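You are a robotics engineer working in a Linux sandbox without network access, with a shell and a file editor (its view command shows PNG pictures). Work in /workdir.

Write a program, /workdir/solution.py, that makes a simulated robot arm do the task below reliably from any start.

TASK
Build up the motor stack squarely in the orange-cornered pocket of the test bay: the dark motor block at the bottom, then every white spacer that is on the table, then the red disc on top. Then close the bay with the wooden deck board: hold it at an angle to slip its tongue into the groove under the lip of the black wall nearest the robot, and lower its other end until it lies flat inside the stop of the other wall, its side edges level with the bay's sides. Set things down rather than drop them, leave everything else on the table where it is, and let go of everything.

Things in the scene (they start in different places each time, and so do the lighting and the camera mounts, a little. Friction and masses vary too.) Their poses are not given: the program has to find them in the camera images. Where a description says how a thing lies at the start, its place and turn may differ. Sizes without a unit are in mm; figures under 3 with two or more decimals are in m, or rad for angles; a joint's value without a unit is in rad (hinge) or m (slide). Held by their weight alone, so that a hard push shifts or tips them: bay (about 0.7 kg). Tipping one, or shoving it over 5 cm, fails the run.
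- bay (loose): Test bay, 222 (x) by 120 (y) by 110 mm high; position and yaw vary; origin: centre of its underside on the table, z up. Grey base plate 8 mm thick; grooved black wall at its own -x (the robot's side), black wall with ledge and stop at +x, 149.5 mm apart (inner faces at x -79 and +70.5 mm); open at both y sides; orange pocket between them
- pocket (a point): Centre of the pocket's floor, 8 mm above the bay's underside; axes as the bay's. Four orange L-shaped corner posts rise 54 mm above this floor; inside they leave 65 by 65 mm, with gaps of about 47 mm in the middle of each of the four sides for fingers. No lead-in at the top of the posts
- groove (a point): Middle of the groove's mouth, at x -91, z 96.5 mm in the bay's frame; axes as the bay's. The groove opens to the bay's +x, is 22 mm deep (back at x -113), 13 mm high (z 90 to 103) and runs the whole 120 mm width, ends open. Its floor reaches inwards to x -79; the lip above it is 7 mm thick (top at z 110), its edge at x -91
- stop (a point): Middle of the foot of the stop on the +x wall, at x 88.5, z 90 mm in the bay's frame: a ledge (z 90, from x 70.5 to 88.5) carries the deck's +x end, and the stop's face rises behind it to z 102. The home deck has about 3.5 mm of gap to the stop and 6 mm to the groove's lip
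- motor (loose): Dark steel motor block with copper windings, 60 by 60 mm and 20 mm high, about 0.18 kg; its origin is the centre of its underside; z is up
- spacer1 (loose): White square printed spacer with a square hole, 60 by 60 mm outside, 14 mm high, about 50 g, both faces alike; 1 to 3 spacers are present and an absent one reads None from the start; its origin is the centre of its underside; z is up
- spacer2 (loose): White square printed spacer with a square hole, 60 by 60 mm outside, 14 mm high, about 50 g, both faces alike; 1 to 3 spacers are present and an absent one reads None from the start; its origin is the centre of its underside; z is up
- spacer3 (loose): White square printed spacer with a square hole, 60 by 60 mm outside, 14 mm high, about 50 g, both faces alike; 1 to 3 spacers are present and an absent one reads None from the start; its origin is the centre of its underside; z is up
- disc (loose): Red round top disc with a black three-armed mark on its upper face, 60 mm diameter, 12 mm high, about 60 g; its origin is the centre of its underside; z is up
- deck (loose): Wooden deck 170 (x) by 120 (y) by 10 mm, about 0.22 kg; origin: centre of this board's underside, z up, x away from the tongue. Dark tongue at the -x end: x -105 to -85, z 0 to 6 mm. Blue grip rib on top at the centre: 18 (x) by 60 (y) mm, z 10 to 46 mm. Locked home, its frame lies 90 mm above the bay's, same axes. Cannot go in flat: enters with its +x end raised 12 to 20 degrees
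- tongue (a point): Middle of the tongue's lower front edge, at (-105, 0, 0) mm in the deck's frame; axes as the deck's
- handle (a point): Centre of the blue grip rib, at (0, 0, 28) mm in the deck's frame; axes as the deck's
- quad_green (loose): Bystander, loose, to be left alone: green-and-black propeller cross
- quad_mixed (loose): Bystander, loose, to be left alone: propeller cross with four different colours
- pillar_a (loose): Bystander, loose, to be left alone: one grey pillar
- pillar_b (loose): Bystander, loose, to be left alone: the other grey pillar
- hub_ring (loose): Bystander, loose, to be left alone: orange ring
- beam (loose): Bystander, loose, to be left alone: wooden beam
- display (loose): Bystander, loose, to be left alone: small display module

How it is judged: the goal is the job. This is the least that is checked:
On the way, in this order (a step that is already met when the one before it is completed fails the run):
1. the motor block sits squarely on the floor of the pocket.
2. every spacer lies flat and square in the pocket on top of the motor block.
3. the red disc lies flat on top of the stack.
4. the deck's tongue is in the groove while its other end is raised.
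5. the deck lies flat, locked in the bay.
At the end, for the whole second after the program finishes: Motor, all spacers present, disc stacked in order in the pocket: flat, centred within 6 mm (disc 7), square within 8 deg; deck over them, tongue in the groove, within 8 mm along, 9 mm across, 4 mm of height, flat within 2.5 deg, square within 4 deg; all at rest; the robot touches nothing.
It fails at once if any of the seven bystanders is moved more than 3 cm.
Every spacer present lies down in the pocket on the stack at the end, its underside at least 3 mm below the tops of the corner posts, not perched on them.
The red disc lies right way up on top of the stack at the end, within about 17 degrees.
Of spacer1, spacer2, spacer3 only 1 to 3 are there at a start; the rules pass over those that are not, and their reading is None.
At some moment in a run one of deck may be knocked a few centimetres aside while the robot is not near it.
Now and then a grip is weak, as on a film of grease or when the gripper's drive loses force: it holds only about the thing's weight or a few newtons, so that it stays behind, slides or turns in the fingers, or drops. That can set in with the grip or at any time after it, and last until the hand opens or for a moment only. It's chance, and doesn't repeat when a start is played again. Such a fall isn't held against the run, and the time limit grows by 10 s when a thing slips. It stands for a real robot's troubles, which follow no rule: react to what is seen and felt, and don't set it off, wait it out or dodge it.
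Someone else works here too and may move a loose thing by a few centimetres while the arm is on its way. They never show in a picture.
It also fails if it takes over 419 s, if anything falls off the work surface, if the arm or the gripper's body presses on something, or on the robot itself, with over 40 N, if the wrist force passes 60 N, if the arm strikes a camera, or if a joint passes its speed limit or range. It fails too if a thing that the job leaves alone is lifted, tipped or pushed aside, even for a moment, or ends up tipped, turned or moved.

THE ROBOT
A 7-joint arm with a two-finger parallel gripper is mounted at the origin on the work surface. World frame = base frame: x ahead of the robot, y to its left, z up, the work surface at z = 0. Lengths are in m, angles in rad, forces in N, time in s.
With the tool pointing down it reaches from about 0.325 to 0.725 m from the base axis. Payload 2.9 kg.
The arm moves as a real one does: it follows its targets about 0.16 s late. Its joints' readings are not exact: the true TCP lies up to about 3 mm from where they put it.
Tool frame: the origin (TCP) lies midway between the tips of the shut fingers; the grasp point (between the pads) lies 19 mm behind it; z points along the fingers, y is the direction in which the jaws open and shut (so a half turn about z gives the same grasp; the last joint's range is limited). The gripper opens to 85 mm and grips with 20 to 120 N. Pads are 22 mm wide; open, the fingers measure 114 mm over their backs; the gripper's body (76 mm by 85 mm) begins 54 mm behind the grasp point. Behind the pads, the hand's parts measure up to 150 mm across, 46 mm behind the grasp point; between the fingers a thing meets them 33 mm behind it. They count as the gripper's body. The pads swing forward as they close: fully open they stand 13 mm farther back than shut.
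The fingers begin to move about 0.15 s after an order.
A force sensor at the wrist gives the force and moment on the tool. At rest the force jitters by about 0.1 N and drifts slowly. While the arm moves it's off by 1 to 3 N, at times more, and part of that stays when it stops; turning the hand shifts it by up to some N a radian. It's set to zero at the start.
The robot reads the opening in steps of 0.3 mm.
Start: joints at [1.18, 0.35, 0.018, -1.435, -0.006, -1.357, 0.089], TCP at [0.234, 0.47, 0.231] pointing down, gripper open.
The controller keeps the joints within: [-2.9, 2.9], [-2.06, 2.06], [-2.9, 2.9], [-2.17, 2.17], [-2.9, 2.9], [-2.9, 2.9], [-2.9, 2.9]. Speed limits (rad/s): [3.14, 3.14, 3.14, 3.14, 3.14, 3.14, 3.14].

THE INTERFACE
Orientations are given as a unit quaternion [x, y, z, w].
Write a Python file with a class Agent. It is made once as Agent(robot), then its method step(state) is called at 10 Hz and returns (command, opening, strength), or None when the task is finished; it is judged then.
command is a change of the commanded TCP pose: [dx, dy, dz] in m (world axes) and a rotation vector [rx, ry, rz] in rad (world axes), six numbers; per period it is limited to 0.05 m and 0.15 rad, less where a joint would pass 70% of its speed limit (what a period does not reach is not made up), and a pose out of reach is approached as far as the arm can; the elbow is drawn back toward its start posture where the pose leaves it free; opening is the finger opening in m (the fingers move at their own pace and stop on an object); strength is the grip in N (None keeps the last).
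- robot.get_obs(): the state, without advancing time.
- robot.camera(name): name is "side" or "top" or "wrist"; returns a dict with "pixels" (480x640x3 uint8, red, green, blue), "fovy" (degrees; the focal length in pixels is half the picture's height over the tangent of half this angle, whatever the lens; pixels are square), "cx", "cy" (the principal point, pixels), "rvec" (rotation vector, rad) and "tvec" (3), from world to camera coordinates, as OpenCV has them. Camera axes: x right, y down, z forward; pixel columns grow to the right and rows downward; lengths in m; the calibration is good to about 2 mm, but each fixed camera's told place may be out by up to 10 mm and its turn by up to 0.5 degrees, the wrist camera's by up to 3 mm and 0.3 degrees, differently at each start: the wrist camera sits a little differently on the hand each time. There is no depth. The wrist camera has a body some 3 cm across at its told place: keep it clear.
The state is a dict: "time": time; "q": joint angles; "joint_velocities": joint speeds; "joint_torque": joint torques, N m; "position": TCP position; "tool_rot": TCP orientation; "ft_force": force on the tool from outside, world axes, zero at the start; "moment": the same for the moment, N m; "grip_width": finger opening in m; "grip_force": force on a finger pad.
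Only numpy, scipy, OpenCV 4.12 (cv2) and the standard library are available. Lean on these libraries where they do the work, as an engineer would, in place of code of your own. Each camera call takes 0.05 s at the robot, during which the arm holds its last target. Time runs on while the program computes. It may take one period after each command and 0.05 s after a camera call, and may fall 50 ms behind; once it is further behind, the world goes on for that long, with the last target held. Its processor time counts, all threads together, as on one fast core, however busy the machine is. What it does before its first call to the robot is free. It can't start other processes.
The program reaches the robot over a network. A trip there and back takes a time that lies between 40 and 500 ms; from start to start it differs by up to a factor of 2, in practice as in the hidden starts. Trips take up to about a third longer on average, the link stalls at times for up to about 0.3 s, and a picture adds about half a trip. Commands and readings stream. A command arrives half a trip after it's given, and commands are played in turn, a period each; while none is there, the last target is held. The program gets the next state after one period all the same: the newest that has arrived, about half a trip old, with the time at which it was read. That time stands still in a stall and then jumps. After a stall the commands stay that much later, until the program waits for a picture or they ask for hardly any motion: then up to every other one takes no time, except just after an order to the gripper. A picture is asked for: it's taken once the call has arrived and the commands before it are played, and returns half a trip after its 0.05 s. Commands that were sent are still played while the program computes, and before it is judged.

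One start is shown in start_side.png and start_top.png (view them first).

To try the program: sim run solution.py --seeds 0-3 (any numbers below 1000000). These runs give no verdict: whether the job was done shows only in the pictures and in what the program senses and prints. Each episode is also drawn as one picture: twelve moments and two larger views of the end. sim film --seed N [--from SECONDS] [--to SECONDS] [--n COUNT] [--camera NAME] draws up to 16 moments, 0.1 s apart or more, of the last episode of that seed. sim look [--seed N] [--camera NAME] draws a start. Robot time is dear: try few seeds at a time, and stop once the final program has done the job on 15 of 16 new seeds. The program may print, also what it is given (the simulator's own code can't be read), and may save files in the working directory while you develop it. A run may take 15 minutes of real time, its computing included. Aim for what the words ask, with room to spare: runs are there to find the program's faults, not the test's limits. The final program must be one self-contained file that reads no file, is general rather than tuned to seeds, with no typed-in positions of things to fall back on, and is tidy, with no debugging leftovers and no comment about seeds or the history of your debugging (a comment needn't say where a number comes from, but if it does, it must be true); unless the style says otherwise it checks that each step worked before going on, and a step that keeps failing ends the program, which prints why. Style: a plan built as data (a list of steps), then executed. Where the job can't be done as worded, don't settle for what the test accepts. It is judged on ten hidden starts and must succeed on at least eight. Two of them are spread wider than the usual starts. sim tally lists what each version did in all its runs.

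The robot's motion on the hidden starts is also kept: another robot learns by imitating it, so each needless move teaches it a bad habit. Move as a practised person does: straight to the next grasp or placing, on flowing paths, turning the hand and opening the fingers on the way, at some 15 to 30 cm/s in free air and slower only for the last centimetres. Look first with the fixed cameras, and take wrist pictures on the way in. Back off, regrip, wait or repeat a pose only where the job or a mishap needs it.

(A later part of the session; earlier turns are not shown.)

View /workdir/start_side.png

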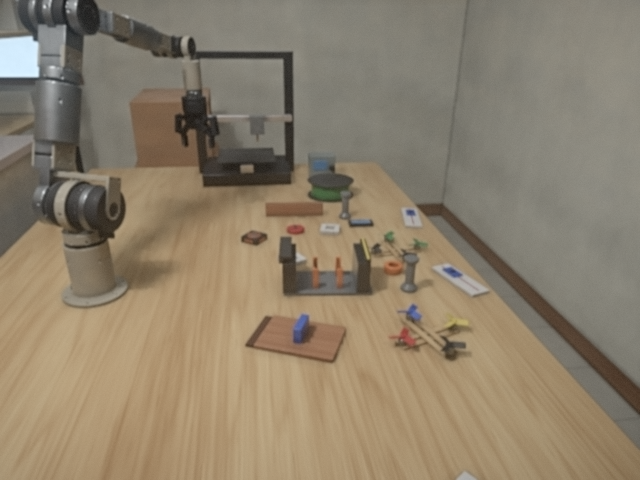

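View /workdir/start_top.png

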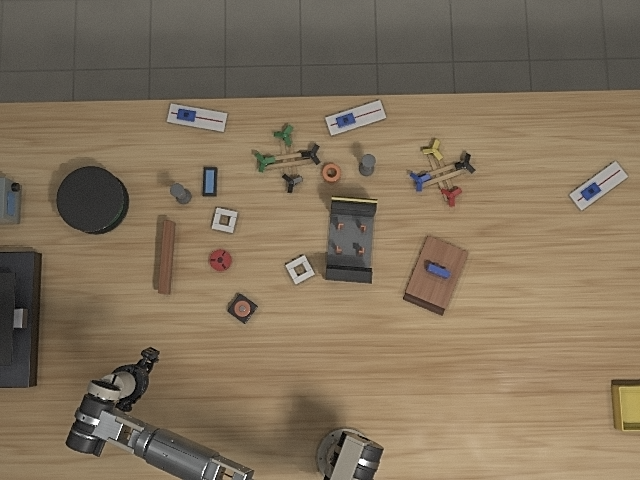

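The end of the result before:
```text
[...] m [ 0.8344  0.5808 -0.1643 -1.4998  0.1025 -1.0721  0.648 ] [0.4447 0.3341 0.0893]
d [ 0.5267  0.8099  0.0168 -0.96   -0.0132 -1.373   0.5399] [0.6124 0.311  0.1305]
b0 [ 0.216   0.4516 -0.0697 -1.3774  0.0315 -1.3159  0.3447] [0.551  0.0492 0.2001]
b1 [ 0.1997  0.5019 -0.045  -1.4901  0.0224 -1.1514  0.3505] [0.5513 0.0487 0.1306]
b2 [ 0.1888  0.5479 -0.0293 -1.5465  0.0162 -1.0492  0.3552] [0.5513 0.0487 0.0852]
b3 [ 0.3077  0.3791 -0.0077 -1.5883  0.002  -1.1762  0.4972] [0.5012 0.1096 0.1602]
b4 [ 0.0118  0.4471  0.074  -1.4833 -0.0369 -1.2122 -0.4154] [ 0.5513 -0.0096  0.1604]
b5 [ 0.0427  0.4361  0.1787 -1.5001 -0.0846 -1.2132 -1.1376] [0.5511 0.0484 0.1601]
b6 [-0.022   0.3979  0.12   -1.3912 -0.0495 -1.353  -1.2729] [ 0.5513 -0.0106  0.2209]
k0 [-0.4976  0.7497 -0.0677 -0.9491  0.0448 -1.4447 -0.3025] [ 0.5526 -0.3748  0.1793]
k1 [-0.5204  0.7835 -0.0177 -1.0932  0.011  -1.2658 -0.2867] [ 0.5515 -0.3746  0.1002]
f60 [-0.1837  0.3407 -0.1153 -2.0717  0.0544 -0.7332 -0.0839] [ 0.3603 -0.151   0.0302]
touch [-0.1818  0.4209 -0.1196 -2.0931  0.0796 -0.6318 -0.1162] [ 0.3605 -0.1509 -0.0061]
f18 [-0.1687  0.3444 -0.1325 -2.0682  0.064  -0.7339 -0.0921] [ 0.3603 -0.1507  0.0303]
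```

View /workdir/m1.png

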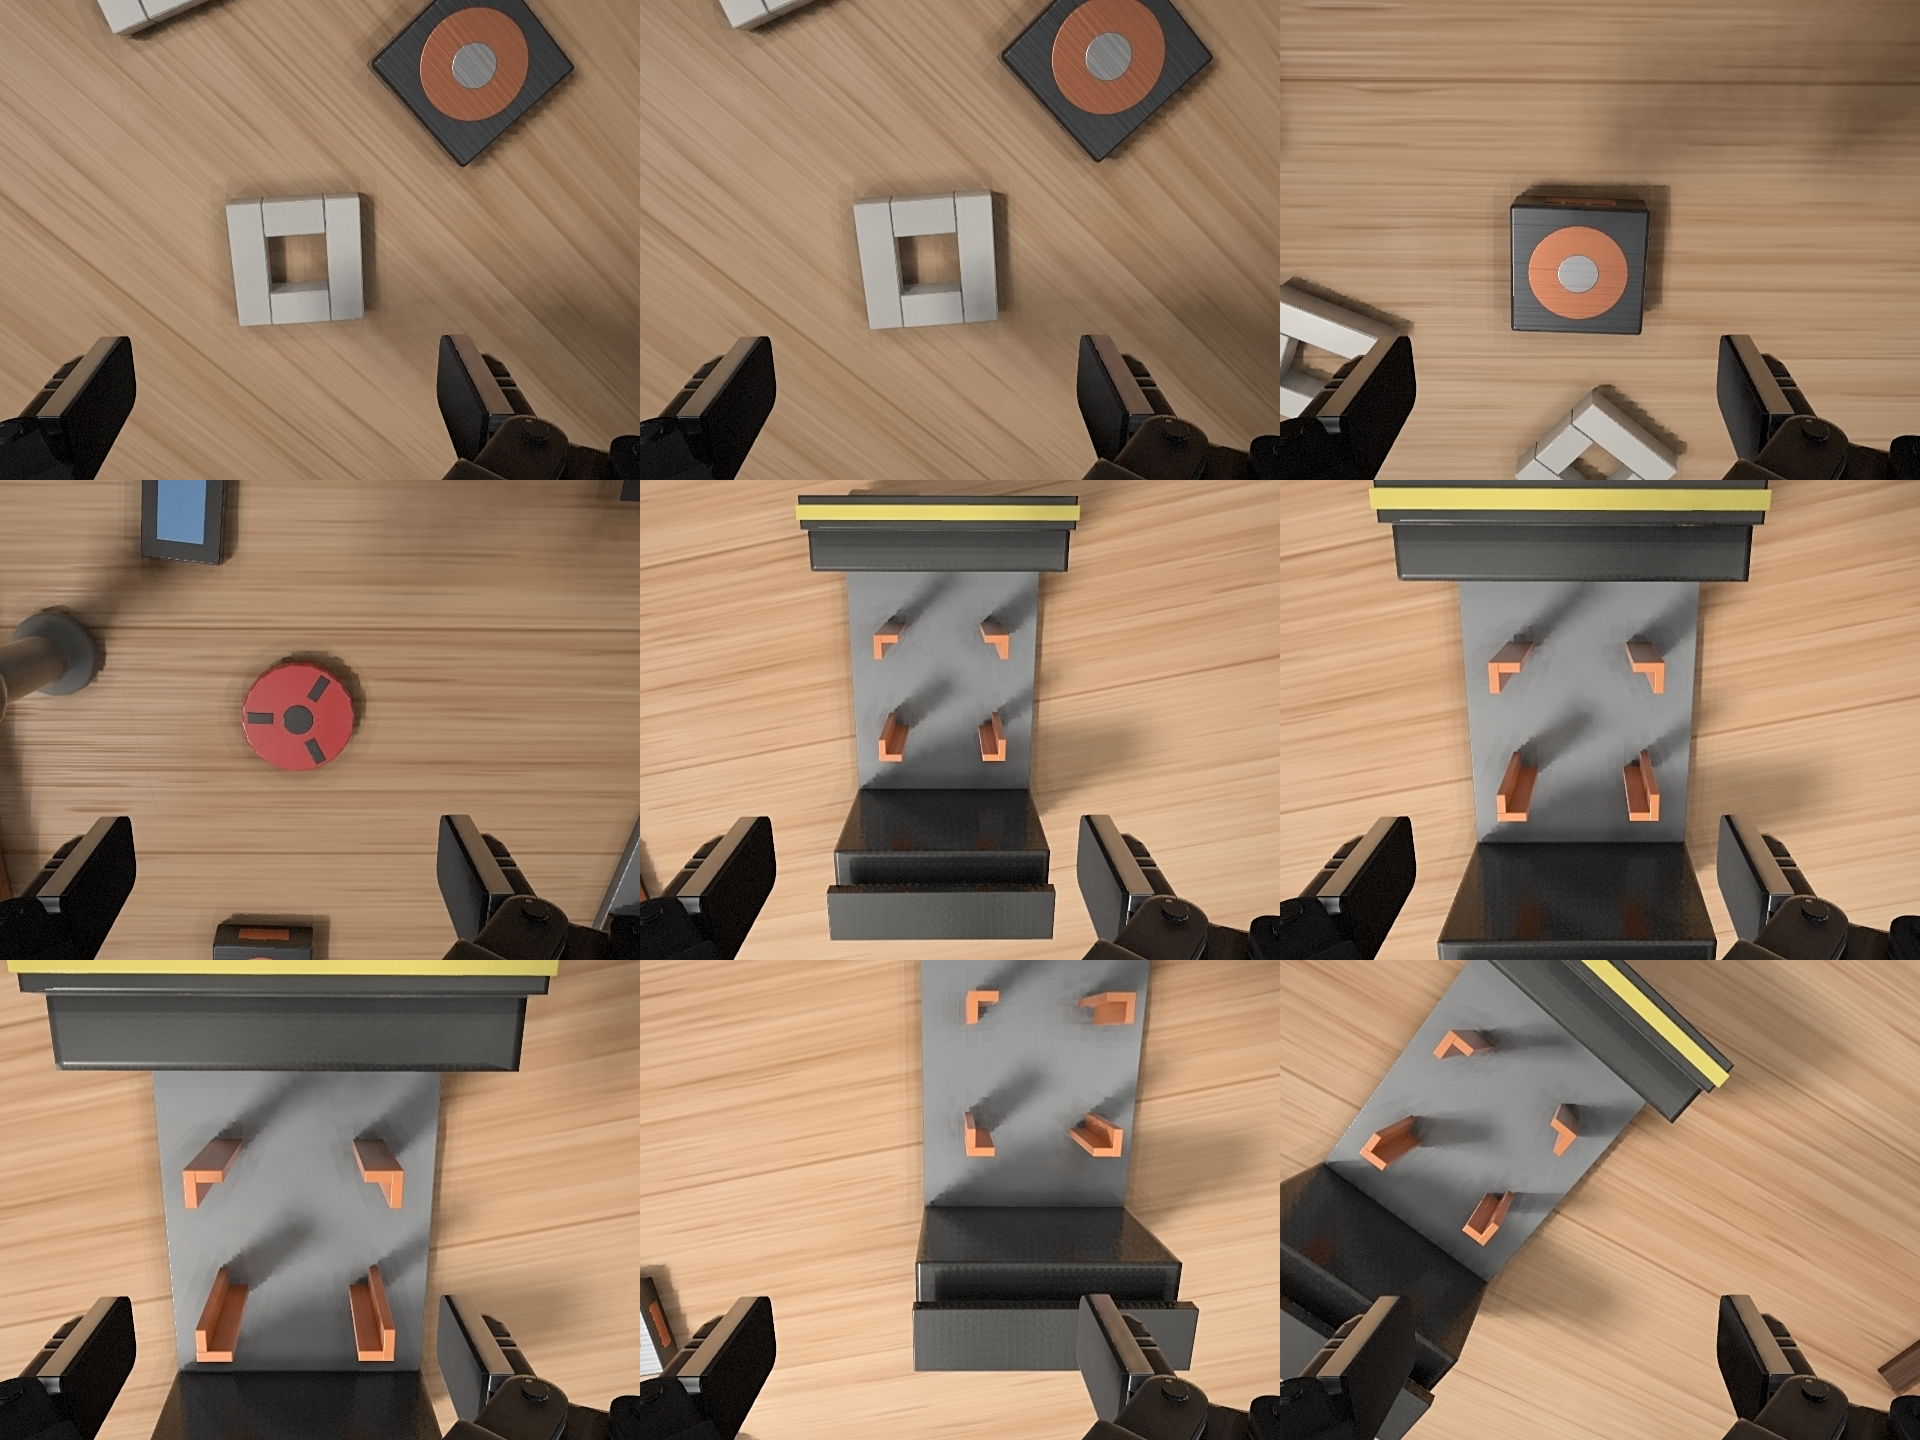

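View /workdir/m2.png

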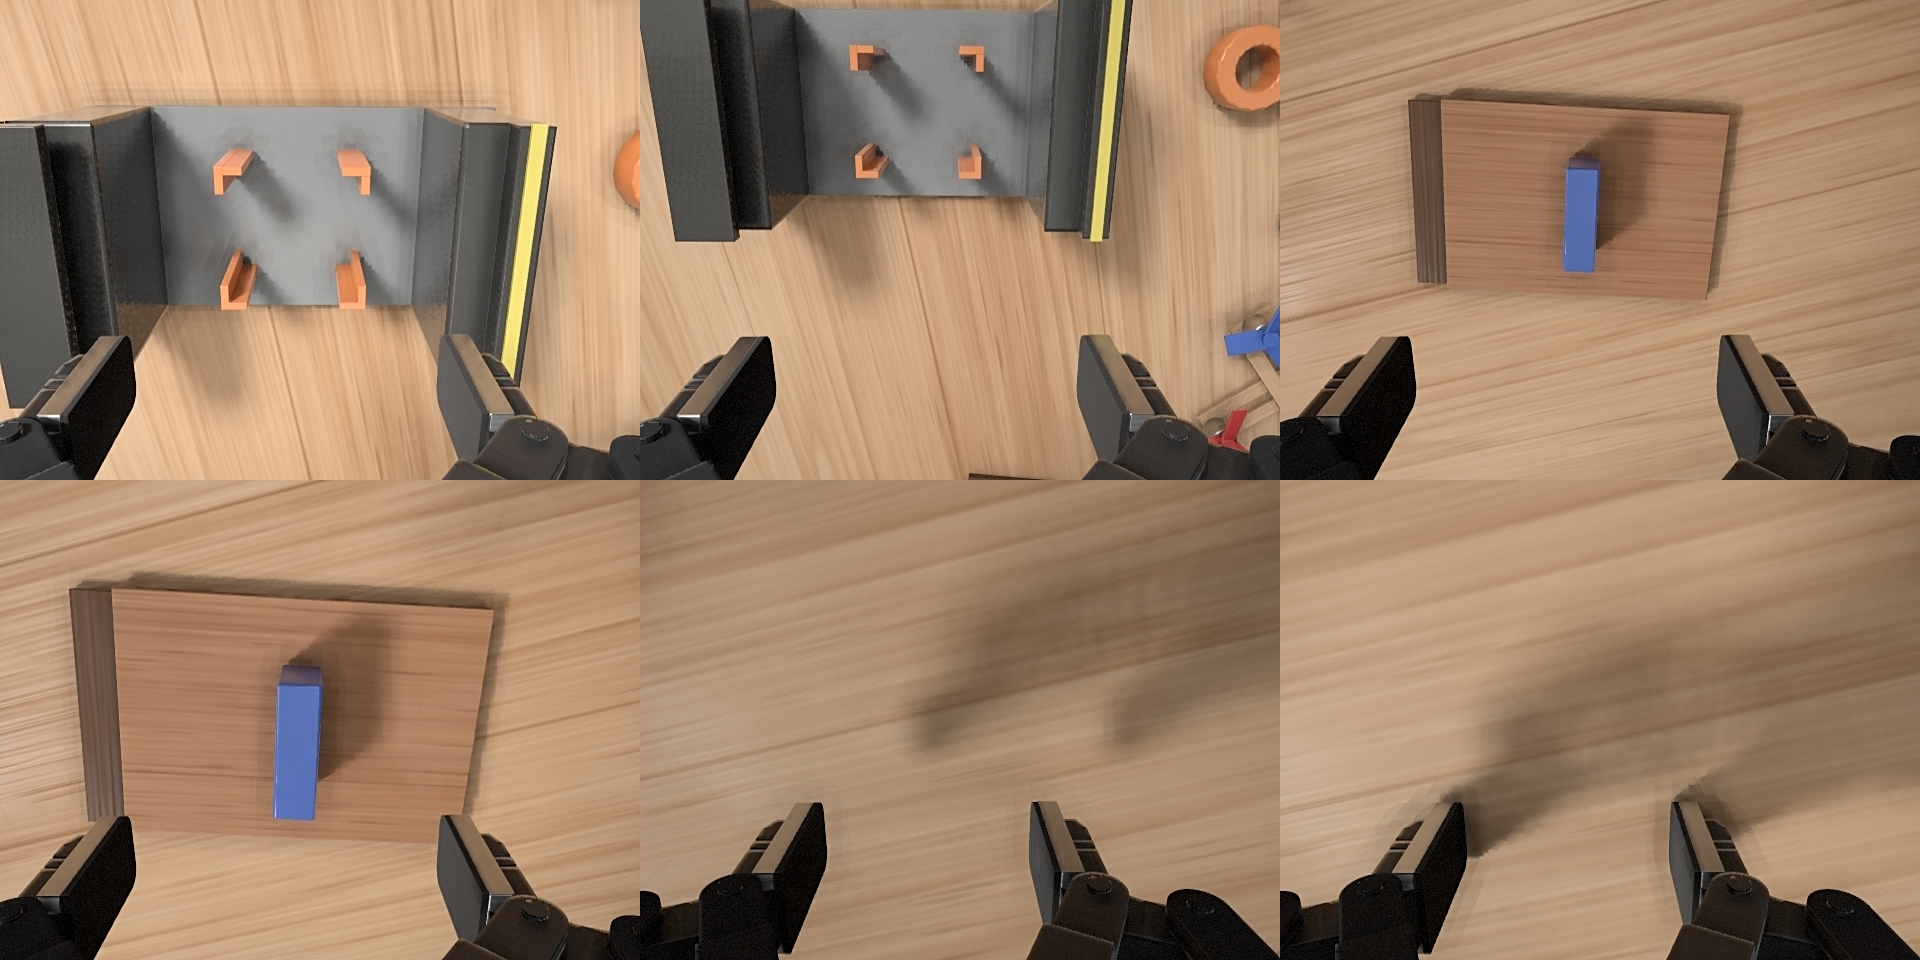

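```bash
cd /workdir; cat > t1.py <<'E'
import pickle,cv2,numpy as np
from scipy.spatial.transform import Rotation as R
L,P=pickle.load(open('d/p1.pkl','rb'))
def rect(c,ctr,yaw,z,half,n=900):
    Rc=R.from_rotvec(np.ravel(c['rvec'])).as_matrix();f=240/np.tan(np.radians(c['fovy']/2))
    g=np.linspace(half,-half,n); Y,X=np.meshgrid(g,g)
    W=np.stack([X,Y,0*X],-1)@R.from_euler('z',yaw).as_matrix().T+[*ctr,z]
    q=W@Rc.T+np.ravel(c['tvec']); u=(f*q[...,0]/q[...,2]+c['cx']).astype('f4');v=(f*q[...,1]/q[...,2]+c['cy']).astype('f4')
    im=cv2.remap(c['pixels'][...,::-1].copy(),u,v,cv2.INTER_CUBIC)
    return im
b=[.551,.0495]
a=[rect(P['b2'],b,-.2,.062,.045),rect(P['b0'],b,-.2,.102,.15),rect(P['sp'],[.3305,.3263],.75,.014,.045,450),rect(P['m'],[.4445,.3346],0,.02,.045,450),rect(P['d'],[.612,.3115],0,.012,.045,450),rect(P['k1'],[.551,-.3737],-.25,.046,.045,450)]
cv2.imwrite('m1.png',np.vstack([np.hstack(a[:2]),np.hstack(a[2:])]))
S=pickle.load(open('d/start_56543.pkl','rb'))
cv2.imwrite('m2.png',cv2.resize(S['side']['pixels'][170:370,220:480,::-1],None,fx=5,fy=5,interpolation=cv2.INTER_CUBIC))
E
python3 t1.py
```

View /workdir/m1.png

View /workdir/m2.png

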